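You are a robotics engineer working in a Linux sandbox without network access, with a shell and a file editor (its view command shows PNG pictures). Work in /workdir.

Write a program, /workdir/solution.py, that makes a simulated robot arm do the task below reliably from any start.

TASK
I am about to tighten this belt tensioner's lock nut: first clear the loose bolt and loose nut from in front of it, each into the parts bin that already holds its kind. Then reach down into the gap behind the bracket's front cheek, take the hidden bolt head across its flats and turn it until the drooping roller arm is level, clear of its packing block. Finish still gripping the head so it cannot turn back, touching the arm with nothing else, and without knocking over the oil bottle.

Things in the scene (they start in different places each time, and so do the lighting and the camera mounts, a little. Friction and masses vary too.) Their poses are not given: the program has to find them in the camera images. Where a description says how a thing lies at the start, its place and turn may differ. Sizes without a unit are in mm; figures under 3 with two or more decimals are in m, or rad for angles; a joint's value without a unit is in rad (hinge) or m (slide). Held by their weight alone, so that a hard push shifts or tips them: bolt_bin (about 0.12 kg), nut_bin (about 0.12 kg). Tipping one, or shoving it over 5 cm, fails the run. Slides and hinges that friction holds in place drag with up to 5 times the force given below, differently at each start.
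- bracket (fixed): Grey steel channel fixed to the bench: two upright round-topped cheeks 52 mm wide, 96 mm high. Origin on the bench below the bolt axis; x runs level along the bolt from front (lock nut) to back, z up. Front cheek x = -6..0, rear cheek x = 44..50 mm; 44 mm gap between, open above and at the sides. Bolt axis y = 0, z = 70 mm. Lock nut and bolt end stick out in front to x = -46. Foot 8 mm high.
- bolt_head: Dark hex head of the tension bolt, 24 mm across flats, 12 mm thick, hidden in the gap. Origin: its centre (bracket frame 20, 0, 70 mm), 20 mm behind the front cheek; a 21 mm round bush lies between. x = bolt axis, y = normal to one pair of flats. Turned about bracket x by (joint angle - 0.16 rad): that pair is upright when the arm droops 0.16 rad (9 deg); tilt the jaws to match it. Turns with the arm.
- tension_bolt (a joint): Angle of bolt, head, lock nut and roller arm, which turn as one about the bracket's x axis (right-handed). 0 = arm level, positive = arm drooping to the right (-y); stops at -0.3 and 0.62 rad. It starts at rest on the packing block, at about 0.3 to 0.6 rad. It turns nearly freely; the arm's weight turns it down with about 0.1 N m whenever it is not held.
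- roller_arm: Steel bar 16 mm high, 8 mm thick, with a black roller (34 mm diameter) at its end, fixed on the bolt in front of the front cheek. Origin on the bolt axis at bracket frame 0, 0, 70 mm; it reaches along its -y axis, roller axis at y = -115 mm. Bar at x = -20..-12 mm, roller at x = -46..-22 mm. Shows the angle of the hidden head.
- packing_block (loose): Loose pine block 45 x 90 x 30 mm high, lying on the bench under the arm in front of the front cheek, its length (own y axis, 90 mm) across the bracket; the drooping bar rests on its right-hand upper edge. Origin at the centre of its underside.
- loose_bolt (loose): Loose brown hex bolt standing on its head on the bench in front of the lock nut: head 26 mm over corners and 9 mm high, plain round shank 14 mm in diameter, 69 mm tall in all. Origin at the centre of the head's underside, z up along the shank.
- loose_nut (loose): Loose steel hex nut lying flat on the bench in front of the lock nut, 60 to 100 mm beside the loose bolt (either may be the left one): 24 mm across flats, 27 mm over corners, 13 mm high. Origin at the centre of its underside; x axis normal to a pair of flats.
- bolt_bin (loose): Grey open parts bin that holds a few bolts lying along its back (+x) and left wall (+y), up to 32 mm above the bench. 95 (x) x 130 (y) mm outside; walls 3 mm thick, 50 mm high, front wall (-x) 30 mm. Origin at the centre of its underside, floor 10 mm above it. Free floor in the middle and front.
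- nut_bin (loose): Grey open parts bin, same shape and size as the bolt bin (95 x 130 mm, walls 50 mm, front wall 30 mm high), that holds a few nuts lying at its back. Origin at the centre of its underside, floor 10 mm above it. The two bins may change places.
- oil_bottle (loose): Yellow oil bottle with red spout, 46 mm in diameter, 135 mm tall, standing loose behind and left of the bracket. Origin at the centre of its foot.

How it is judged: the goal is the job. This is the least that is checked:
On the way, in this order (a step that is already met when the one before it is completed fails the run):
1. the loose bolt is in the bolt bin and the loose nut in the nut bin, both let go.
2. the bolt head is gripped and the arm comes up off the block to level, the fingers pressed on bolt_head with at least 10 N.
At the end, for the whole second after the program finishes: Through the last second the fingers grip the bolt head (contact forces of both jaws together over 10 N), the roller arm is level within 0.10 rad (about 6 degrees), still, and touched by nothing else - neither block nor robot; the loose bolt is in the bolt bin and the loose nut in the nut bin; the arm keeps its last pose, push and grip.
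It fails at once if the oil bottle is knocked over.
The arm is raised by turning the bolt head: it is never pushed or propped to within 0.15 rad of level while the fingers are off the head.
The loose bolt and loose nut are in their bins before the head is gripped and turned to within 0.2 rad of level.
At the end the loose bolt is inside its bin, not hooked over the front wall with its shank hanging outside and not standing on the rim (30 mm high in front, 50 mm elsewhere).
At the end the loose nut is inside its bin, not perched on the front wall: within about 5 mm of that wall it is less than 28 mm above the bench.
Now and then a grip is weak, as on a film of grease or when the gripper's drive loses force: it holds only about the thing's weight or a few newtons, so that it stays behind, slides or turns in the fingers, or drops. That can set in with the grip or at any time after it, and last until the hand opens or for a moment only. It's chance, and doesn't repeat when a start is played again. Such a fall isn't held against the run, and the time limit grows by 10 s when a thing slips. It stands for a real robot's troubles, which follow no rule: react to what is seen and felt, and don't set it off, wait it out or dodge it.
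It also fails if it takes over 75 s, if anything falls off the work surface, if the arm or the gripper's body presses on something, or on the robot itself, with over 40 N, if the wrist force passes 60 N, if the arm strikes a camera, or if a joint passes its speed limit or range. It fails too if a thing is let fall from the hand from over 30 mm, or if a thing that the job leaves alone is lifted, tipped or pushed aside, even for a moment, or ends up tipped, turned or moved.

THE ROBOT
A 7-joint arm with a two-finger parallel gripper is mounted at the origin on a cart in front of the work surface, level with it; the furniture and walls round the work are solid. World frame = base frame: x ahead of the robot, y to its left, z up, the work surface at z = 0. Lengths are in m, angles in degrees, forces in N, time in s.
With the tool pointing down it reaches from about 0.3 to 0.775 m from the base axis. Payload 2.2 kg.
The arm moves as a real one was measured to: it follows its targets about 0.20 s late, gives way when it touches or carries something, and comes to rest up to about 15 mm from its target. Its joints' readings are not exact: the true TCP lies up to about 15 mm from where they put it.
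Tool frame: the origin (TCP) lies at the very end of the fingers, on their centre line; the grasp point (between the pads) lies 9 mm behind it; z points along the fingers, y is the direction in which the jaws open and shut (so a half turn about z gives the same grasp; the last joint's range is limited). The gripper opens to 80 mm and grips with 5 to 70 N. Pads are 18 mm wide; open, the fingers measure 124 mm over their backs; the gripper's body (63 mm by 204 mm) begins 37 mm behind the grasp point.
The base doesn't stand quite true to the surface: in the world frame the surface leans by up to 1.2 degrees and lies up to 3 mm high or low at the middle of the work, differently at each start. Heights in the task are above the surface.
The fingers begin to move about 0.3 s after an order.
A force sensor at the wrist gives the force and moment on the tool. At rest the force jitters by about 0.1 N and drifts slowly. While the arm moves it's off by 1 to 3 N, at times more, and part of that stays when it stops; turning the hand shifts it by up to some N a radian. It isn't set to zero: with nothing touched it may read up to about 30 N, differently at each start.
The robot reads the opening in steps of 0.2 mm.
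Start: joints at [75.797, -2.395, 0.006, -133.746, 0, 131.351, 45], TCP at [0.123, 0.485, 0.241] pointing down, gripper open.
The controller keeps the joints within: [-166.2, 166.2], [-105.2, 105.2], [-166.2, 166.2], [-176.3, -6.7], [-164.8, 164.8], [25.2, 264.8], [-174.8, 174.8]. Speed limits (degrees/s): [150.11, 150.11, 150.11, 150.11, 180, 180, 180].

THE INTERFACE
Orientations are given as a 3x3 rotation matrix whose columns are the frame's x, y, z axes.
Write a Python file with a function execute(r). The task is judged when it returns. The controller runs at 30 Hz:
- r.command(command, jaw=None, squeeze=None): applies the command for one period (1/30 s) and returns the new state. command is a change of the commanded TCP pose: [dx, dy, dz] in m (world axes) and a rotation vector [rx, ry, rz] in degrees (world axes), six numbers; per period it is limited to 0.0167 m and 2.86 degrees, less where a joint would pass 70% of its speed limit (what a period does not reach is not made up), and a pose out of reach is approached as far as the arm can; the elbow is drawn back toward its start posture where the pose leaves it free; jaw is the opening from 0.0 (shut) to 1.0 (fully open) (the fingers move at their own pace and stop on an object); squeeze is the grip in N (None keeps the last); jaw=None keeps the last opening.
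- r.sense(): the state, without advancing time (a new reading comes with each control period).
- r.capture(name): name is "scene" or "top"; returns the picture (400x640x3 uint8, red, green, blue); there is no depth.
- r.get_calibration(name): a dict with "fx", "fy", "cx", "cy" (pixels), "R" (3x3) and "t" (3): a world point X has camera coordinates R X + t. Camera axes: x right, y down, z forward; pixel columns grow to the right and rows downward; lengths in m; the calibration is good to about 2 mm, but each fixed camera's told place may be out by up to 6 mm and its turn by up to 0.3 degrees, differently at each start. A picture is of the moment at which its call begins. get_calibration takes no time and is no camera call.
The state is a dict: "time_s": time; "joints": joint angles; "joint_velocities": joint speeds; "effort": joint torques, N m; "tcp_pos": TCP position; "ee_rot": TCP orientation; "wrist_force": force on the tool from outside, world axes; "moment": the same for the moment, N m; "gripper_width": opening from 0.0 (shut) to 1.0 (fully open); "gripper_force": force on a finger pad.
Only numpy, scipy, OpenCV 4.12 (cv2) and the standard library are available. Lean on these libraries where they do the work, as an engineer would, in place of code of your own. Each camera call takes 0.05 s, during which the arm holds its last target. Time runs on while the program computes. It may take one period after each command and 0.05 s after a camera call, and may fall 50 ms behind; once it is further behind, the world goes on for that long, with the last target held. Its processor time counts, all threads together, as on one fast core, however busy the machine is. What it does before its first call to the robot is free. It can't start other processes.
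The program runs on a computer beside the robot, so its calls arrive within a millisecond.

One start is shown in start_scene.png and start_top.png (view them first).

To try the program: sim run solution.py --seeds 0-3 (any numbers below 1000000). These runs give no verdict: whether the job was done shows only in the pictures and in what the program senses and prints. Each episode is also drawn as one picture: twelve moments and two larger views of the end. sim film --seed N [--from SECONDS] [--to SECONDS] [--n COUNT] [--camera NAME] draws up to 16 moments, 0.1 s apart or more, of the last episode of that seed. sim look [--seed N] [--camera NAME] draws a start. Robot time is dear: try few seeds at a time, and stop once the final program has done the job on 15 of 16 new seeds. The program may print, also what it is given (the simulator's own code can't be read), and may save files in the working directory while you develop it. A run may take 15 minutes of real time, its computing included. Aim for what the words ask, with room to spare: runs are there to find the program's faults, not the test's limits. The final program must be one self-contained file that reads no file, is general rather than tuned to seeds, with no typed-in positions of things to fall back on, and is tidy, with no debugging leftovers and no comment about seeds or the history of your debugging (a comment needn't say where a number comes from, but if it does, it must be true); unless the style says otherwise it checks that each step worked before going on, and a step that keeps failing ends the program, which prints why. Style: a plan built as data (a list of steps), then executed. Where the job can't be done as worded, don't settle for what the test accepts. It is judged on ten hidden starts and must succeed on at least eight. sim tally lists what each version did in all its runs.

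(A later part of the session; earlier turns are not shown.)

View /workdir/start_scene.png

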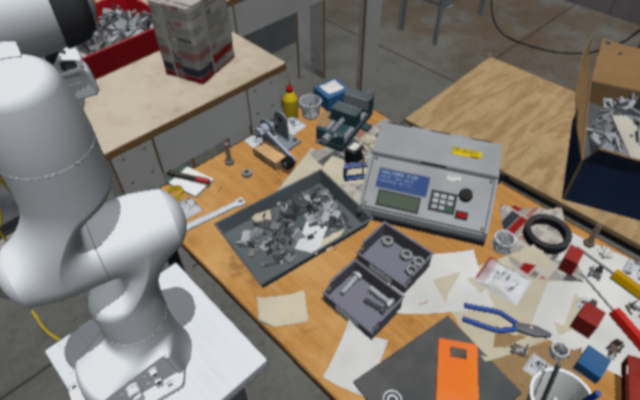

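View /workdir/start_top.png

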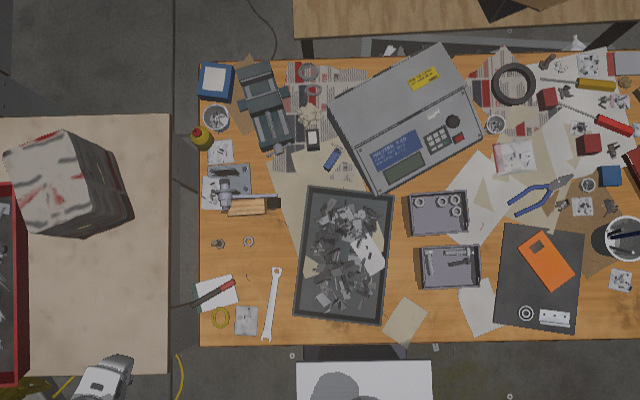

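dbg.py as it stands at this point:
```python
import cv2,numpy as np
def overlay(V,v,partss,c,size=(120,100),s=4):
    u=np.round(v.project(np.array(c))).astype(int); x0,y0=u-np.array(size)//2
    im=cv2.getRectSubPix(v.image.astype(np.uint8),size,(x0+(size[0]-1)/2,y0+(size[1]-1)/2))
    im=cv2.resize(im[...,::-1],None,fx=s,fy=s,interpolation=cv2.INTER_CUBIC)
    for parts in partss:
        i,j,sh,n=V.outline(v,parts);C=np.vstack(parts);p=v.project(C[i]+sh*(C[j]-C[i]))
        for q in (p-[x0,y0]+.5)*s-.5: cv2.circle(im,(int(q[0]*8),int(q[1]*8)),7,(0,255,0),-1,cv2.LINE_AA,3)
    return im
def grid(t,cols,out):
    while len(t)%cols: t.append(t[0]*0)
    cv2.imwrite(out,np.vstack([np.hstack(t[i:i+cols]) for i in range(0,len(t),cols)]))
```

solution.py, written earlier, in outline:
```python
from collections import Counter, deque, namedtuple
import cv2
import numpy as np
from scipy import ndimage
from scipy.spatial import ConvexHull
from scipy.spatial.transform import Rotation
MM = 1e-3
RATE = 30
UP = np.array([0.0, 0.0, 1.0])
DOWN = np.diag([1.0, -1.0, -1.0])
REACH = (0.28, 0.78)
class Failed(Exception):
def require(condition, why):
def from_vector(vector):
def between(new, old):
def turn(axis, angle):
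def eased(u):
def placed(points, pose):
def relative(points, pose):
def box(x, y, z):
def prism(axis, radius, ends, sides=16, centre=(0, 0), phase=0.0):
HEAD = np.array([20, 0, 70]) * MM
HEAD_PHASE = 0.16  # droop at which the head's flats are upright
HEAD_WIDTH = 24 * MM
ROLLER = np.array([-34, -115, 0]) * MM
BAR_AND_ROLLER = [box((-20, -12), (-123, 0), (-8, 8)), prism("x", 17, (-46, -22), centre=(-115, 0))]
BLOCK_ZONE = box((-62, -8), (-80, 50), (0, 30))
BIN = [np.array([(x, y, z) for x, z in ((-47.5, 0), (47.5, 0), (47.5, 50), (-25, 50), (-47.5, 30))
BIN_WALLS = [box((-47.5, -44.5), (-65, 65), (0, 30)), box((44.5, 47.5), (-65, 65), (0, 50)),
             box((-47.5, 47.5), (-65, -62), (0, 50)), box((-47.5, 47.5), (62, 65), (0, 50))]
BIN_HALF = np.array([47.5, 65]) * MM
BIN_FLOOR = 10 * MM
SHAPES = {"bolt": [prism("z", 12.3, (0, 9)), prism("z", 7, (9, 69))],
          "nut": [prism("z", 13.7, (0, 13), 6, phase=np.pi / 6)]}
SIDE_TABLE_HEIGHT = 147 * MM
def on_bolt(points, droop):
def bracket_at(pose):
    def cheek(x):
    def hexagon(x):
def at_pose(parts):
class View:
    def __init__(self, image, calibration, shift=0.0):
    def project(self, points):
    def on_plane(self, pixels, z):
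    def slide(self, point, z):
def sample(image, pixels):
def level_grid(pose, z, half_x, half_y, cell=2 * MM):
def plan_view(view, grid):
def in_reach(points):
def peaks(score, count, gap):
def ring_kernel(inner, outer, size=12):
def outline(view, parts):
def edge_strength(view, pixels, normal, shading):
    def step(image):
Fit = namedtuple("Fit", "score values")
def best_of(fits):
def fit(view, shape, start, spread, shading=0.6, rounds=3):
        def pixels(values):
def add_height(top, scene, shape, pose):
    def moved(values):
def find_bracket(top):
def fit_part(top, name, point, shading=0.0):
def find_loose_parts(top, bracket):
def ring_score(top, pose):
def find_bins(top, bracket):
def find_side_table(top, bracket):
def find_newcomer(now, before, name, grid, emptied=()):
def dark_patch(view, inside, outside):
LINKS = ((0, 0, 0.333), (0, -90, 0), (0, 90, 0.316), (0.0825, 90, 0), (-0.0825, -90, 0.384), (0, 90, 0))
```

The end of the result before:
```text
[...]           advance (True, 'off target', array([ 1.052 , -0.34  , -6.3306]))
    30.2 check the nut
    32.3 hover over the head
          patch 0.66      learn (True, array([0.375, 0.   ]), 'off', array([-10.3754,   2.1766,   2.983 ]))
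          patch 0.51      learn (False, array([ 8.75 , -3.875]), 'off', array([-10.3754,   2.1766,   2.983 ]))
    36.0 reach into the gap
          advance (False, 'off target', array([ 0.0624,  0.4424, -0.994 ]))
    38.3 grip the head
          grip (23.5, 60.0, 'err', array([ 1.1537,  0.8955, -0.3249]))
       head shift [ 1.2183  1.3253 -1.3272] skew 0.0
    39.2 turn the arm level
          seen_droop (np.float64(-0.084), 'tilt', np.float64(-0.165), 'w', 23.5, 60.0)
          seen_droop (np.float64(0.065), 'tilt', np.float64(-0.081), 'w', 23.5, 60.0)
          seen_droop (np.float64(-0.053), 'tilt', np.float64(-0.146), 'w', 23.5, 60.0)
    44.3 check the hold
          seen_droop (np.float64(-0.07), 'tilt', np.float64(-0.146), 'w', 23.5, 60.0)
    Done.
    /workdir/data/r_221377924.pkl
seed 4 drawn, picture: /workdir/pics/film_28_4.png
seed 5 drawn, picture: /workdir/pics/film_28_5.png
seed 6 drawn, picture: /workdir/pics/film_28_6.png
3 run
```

```bash
cd /workdir; cat > v3.py <<'E'
import solution as V,pickle,glob,sys
from solution import *
from dbg import grid
import dbg
np.set_printoptions(precision=4,suppress=True,linewidth=200)
def mk(s,L):
    v=View(s['im'],s['cal'],L['job']['scene_shift'] if s['cam']=='scene' else 0.); v.image=s['im']; return v
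if __name__=='__main__':
  t=[]
  for f in sorted(glob.glob('data/r_*')):
    L=pickle.load(open(f,'rb')); sh=[s for s in L['shots'] if s['step'].startswith('sight')][:2]
    print(f,L['job']['scene_shift'],[b[2] for b in L['job']['bins'].values()])
    for s in sh:
        st=s['state'];v=mk(s,L)
        P=[box((-20,20),(-100,100),(-107,-46))]+[box((-9,9),(k*40,k*48),(-18,0)) for k in(1,-1)]+[prism('z',33,(-290,-289),32)]
        t.append(dbg.overlay(V,v,[[p@st['ee_rot'].T+st['tcp_pos']] for p in P],st['tcp_pos']+[0,0,.1 if s['cam']=='top' else .04],(120,70),4))
  grid(t,4,'pics/a.png')
  t=[]
  for s in L['shots']:
    if s['cam']=='scene' and s['step'][:4] in('turn','chec','hove','surv'):
        b=L['job']['bracket'].copy(); 
        if s['step'][:4]!='surv': b[4]=0
        t.append(dbg.overlay(V,mk(s,L),[bracket_at(b)[-5:]],b[:3]+[0,-.03,.08],(100,90),6))
  grid(t,3,'pics/b.png')
E
python3 v3.py
```

View /workdir/pics/a.png

View /workdir/pics/b.png

```text
data/r_221108228.pkl [ 0.0029 -0.0021 -0.    ] [np.float64(0.0003338294803638675), np.float64(0.0005041257446405378)]
data/r_221124456.pkl [ 0.0027 -0.002   0.    ] [np.float64(0.002330813608176552), np.float64(0.0025396280457985476)]
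data/r_221250835.pkl [-0.0011  0.0008 -0.    ] [np.float64(-0.0006118056727681953), np.float64(-0.0009861123804761895)]
data/r_221254035.pkl [ 0.0003 -0.0002  0.    ] [np.float64(0.00929144191003406), np.float64(0.009315078072509975)]
data/r_221377924.pkl [ 0.0011 -0.0008 -0.    ] [np.float64(0.014387305123209737), np.float64(0.018758167399349324)]
```

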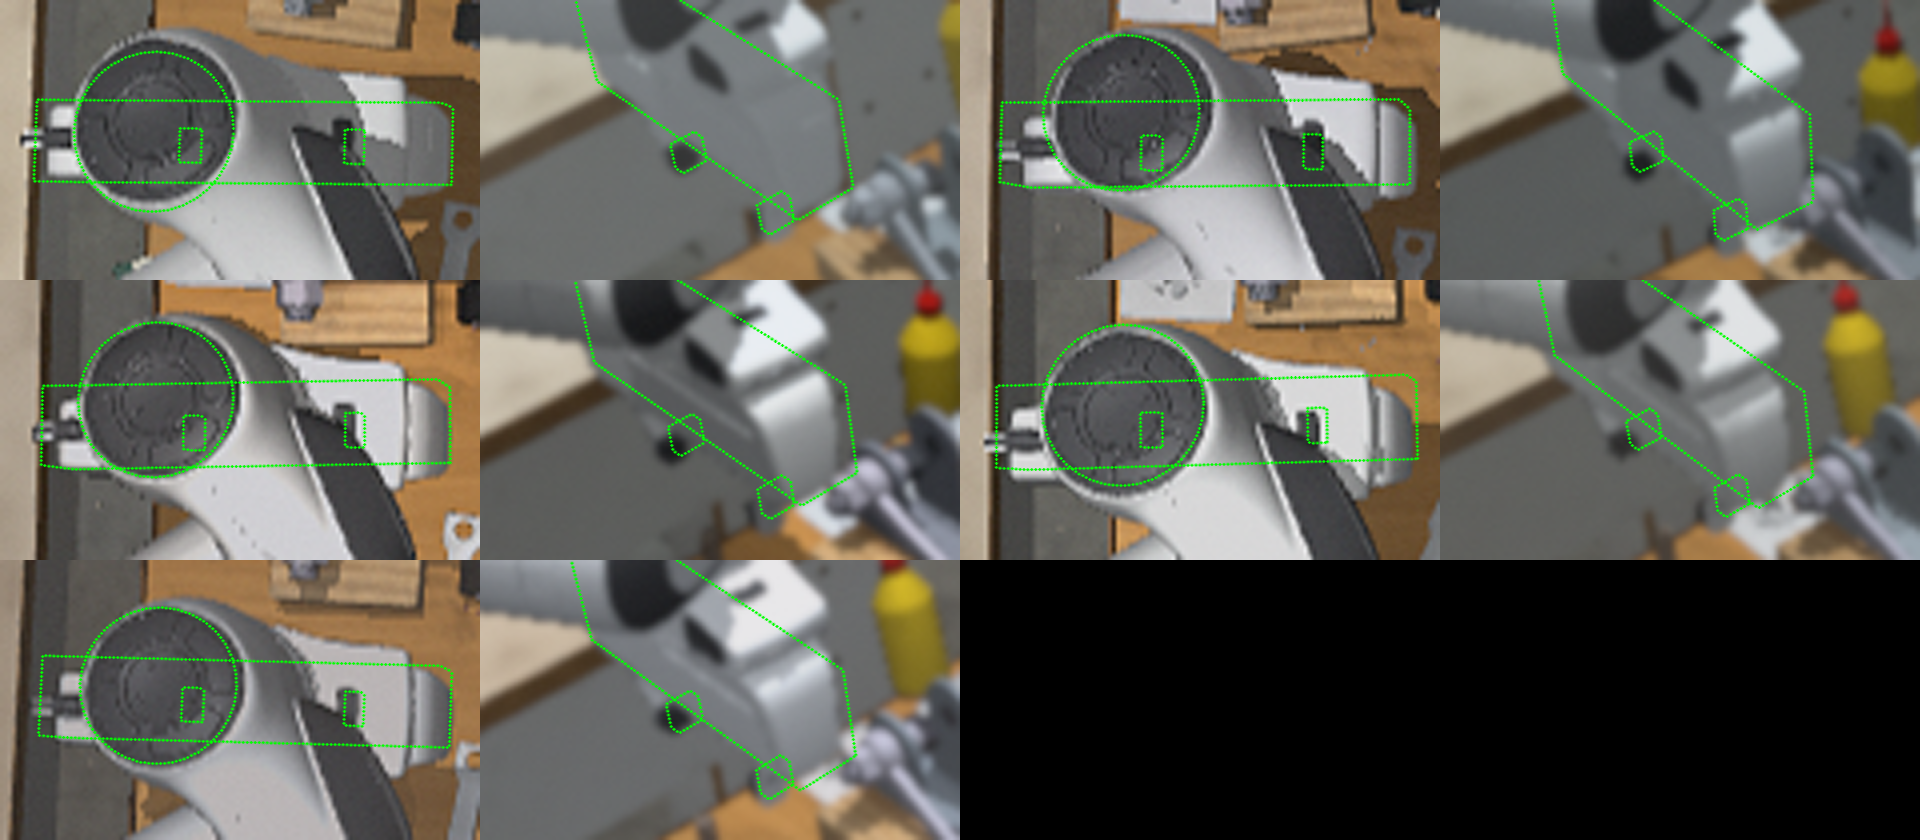

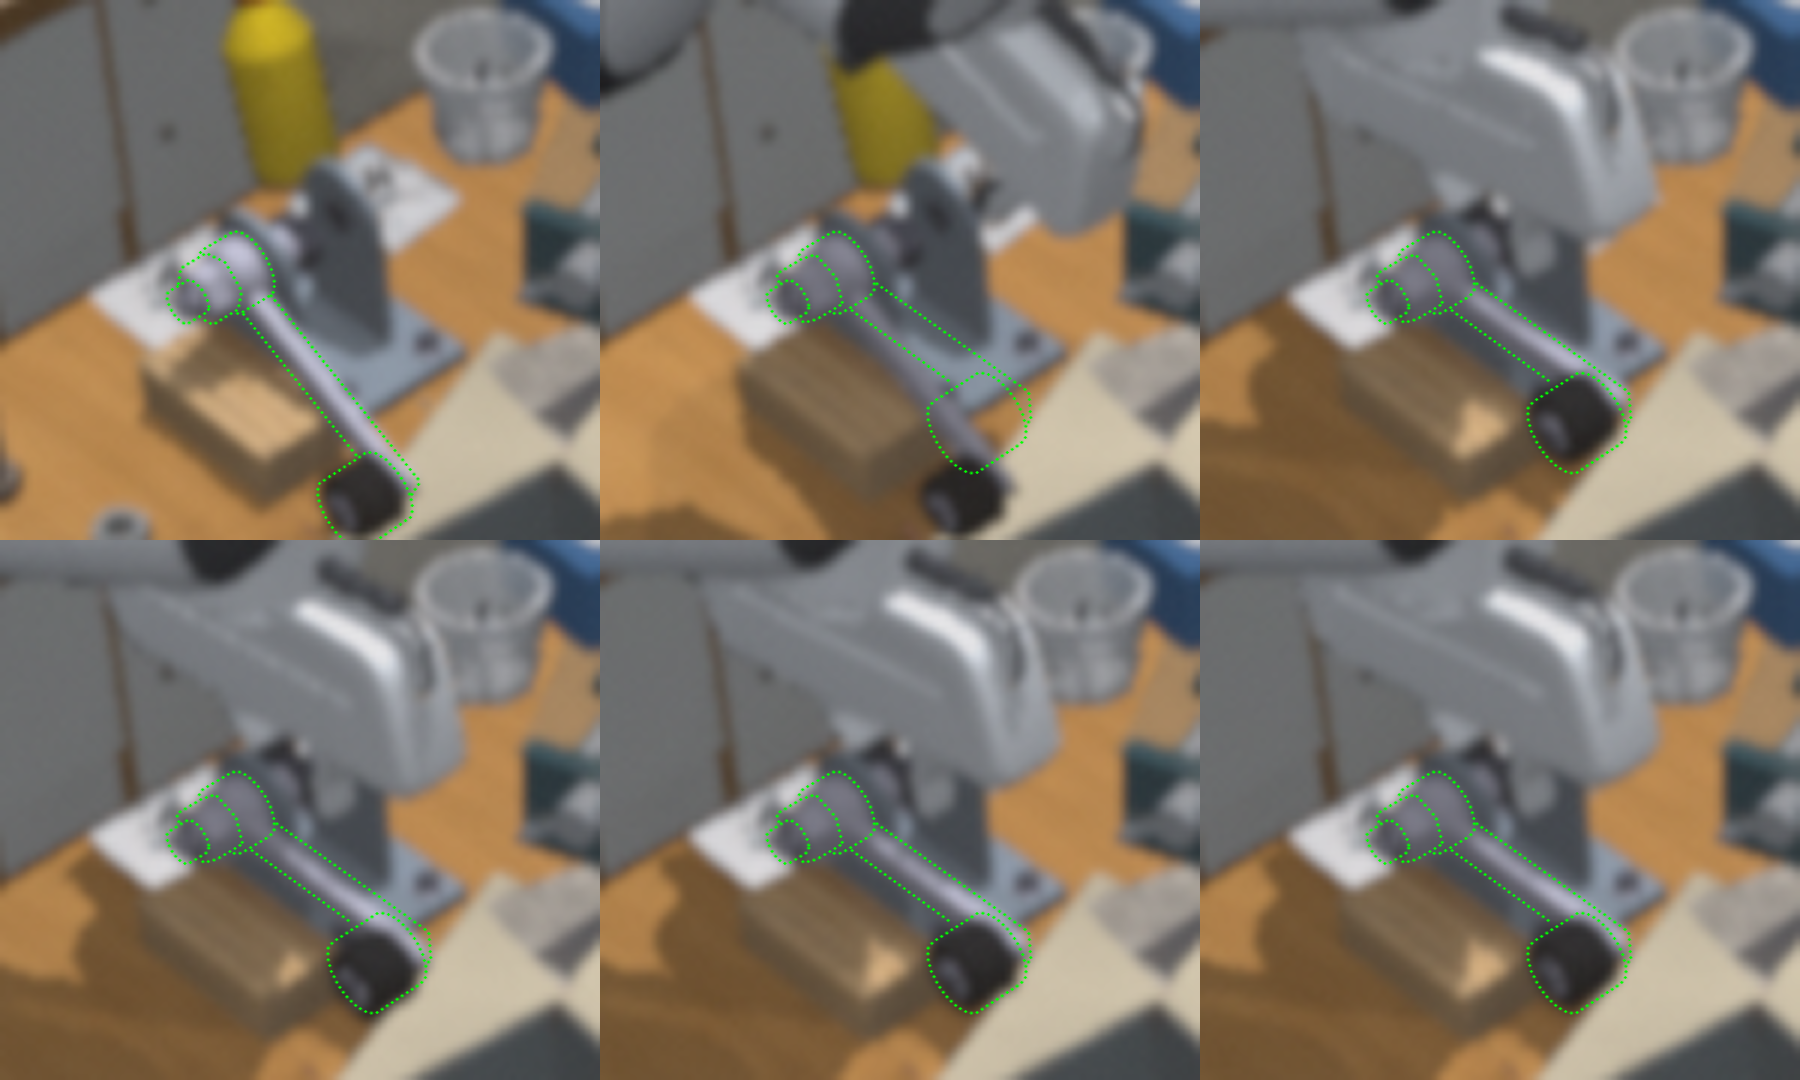

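```bash
cd /workdir; cat > cal.py <<'E'
import solution as V,pickle,glob
from solution import *
np.set_printoptions(precision=2,suppress=True,linewidth=200)
import dbg
recs=[]
for f in sorted(glob.glob('data/ex[12]_*')):
    _,shots=pickle.load(open(f,'rb')); s=shots[0]
    top,sc=View(s['top'],s['top_cal']),View(s['scene'],s['scene_cal']); b,shift=add_height(top,sc,bracket_at,find_bracket(top))
    for s in shots[1:]:
        recs.append((f[5:8]+s['tag'],s['state'],s['top'],View(s['top'],s['top_cal']),s['scene'],View(s['scene'],s['scene_cal'],shift)))
for f in sorted(glob.glob('data/r_*')):
    L=pickle.load(open(f,'rb')); sh=[s for s in L['shots'] if s['step'].startswith('sight')][:2]
    recs.append((f[-8:-4],sh[0]['state'],sh[0]['im'],View(sh[0]['im'],sh[0]['cal']),sh[1]['im'],View(sh[1]['im'],sh[1]['cal'],L['job']['scene_shift'])))
ring=prism('z',1/MM,(0,),48); t=[]
for tag,st,im,top,im2,sc in recs:
    p,R=st['tcp_pos'],st['ee_rot']; c=p+R@[0,0,-.28]
    f,rad=max(((dark_patch(top,c+ring@R.T*(r-.002),c+ring@R.T*(r+.002)),r) for r in np.arange(.030,.036,.0005)),key=lambda x:x[0].score)
    off=top.on_plane(top.project(c)+f.values,c[2])-c
    print(tag,p,'cap',off[:2]*1e3,round(f.score,2),rad, 'tilt',R[:2,2])
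    if tag in('ex1hover','ex2h0','ex2h90','ex2h60','ex2y180','ex1tiltclosed','ex2bin60','ex1bin') or tag[0]!='e':
        # plan view in the tool frame at the height of the hand's shoulder; grid every 10 mm
        z={'ex2h90':-.145,'ex2h60':-.145,'ex2bin60':-.145,'ex1tiltclosed':-.005}.get(tag,-.07)
        X,Y=np.meshgrid(np.arange(-60,60,.25),np.arange(-120,120,.25),indexing='ij')
        P=np.dstack([-X,Y,0*X+z*1e3])*MM@R.T+p
        o=cv2.remap(im,top.project(P).astype(np.float32),None,cv2.INTER_CUBIC)[...,::-1].copy()
        for x in range(-50,51,10):
            for y in range(-110,111,10): cv2.circle(o,(480+4*y,240+4*x),2,(0,0,255) if x*y==0 else (0,255,0),-1)
        cv2.putText(o,tag,(5,20),0,.7,(0,255,0),2);t.append(o)
dbg.grid(t[:8],2,'pics/a.png');dbg.grid(t[8:],2,'pics/b.png')
E
python3 cal.py
```

View /workdir/pics/a.png

View /workdir/pics/b.png

```text
ex1hover [0.39 0.27 0.11] cap [4.5  0.76] 0.83 0.0335 tilt [-0.   -0.01]
ex1closed [0.39 0.27 0.11] cap [4.29 0.75] 0.83 0.0335 tilt [-0.01 -0.01]
ex1tilt [0.41 0.27 0.14] cap [0.18 8.6 ] 0.49 0.0305 tilt [0.52 0.  ]
ex1tiltclosed [0.41 0.27 0.14] cap [-0.45  7.72] 0.51 0.031 tilt [0.52 0.  ]
ex1bracket [0.51 0.28 0.15] cap [ 4.26 -1.4 ] 0.84 0.034 tilt [0.07 0.21]
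ex1bin [ 0.34 -0.2   0.15] cap [ 1.42 -2.09] 0.85 0.0345 tilt [ 0.04 -0.05]
ex1binclosed [ 0.34 -0.2   0.15] cap [ 1.22 -2.08] 0.84 0.0345 tilt [ 0.04 -0.05]
ex2y0 [0.34 0.28 0.05] cap [-0.25 -1.86] 0.6 0.0325 tilt [ 0.   -0.16]
ex2touch0 [0.33 0.3  0.06] cap [-0.24 -1.15] 0.78 0.033 tilt [ 0.01 -0.16]
ex2h0 [0.4  0.27 0.14] cap [ 0.38 -3.61] 0.8 0.0335 tilt [0. 0.]
ex2h60 [0.4  0.27 0.13] cap [ 0.38 -3.86] 0.8 0.0335 tilt [-0.  0.]
ex2h90 [0.4  0.27 0.13] cap [ 0.38 -3.64] 0.78 0.0335 tilt [-0.  0.]
ex2h135 [0.4  0.27 0.13] cap [ 0.6  -3.43] 0.81 0.0335 tilt [-0.  0.]
ex2y180 [0.33 0.28 0.05] cap [-0.02 -1.38] 0.64 0.0325 tilt [-0.01 -0.15]
ex2touch180 [0.33 0.31 0.06] cap [-0.46 -0.7 ] 0.8 0.033 tilt [ 0.01 -0.16]
ex2bin60 [ 0.37 -0.2   0.12] cap [-0.51 -6.44] 0.74 0.0335 tilt [-0.   -0.01]
ex2bin0 [ 0.51 -0.2   0.12] cap [ 1.02 -6.39] 0.81 0.033 tilt [-0.    0.01]
8228 [0.41 0.29 0.14] cap [4.79 0.76] 0.82 0.0335 tilt [0. 0.]
4456 [0.43 0.28 0.14] cap [ 0.6  -3.63] 0.77 0.0335 tilt [-0.    0.01]
0835 [0.42 0.29 0.14] cap [ 0.2  -0.65] 0.76 0.033 tilt [-0.    0.01]
4035 [0.44 0.29 0.14] cap [-3.71  0.44] 0.8 0.0335 tilt [-0.    0.01]
7924 [0.42 0.28 0.15] cap [-0.83 -1.11] 0.72 0.0335 tilt [0. 0.]
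```

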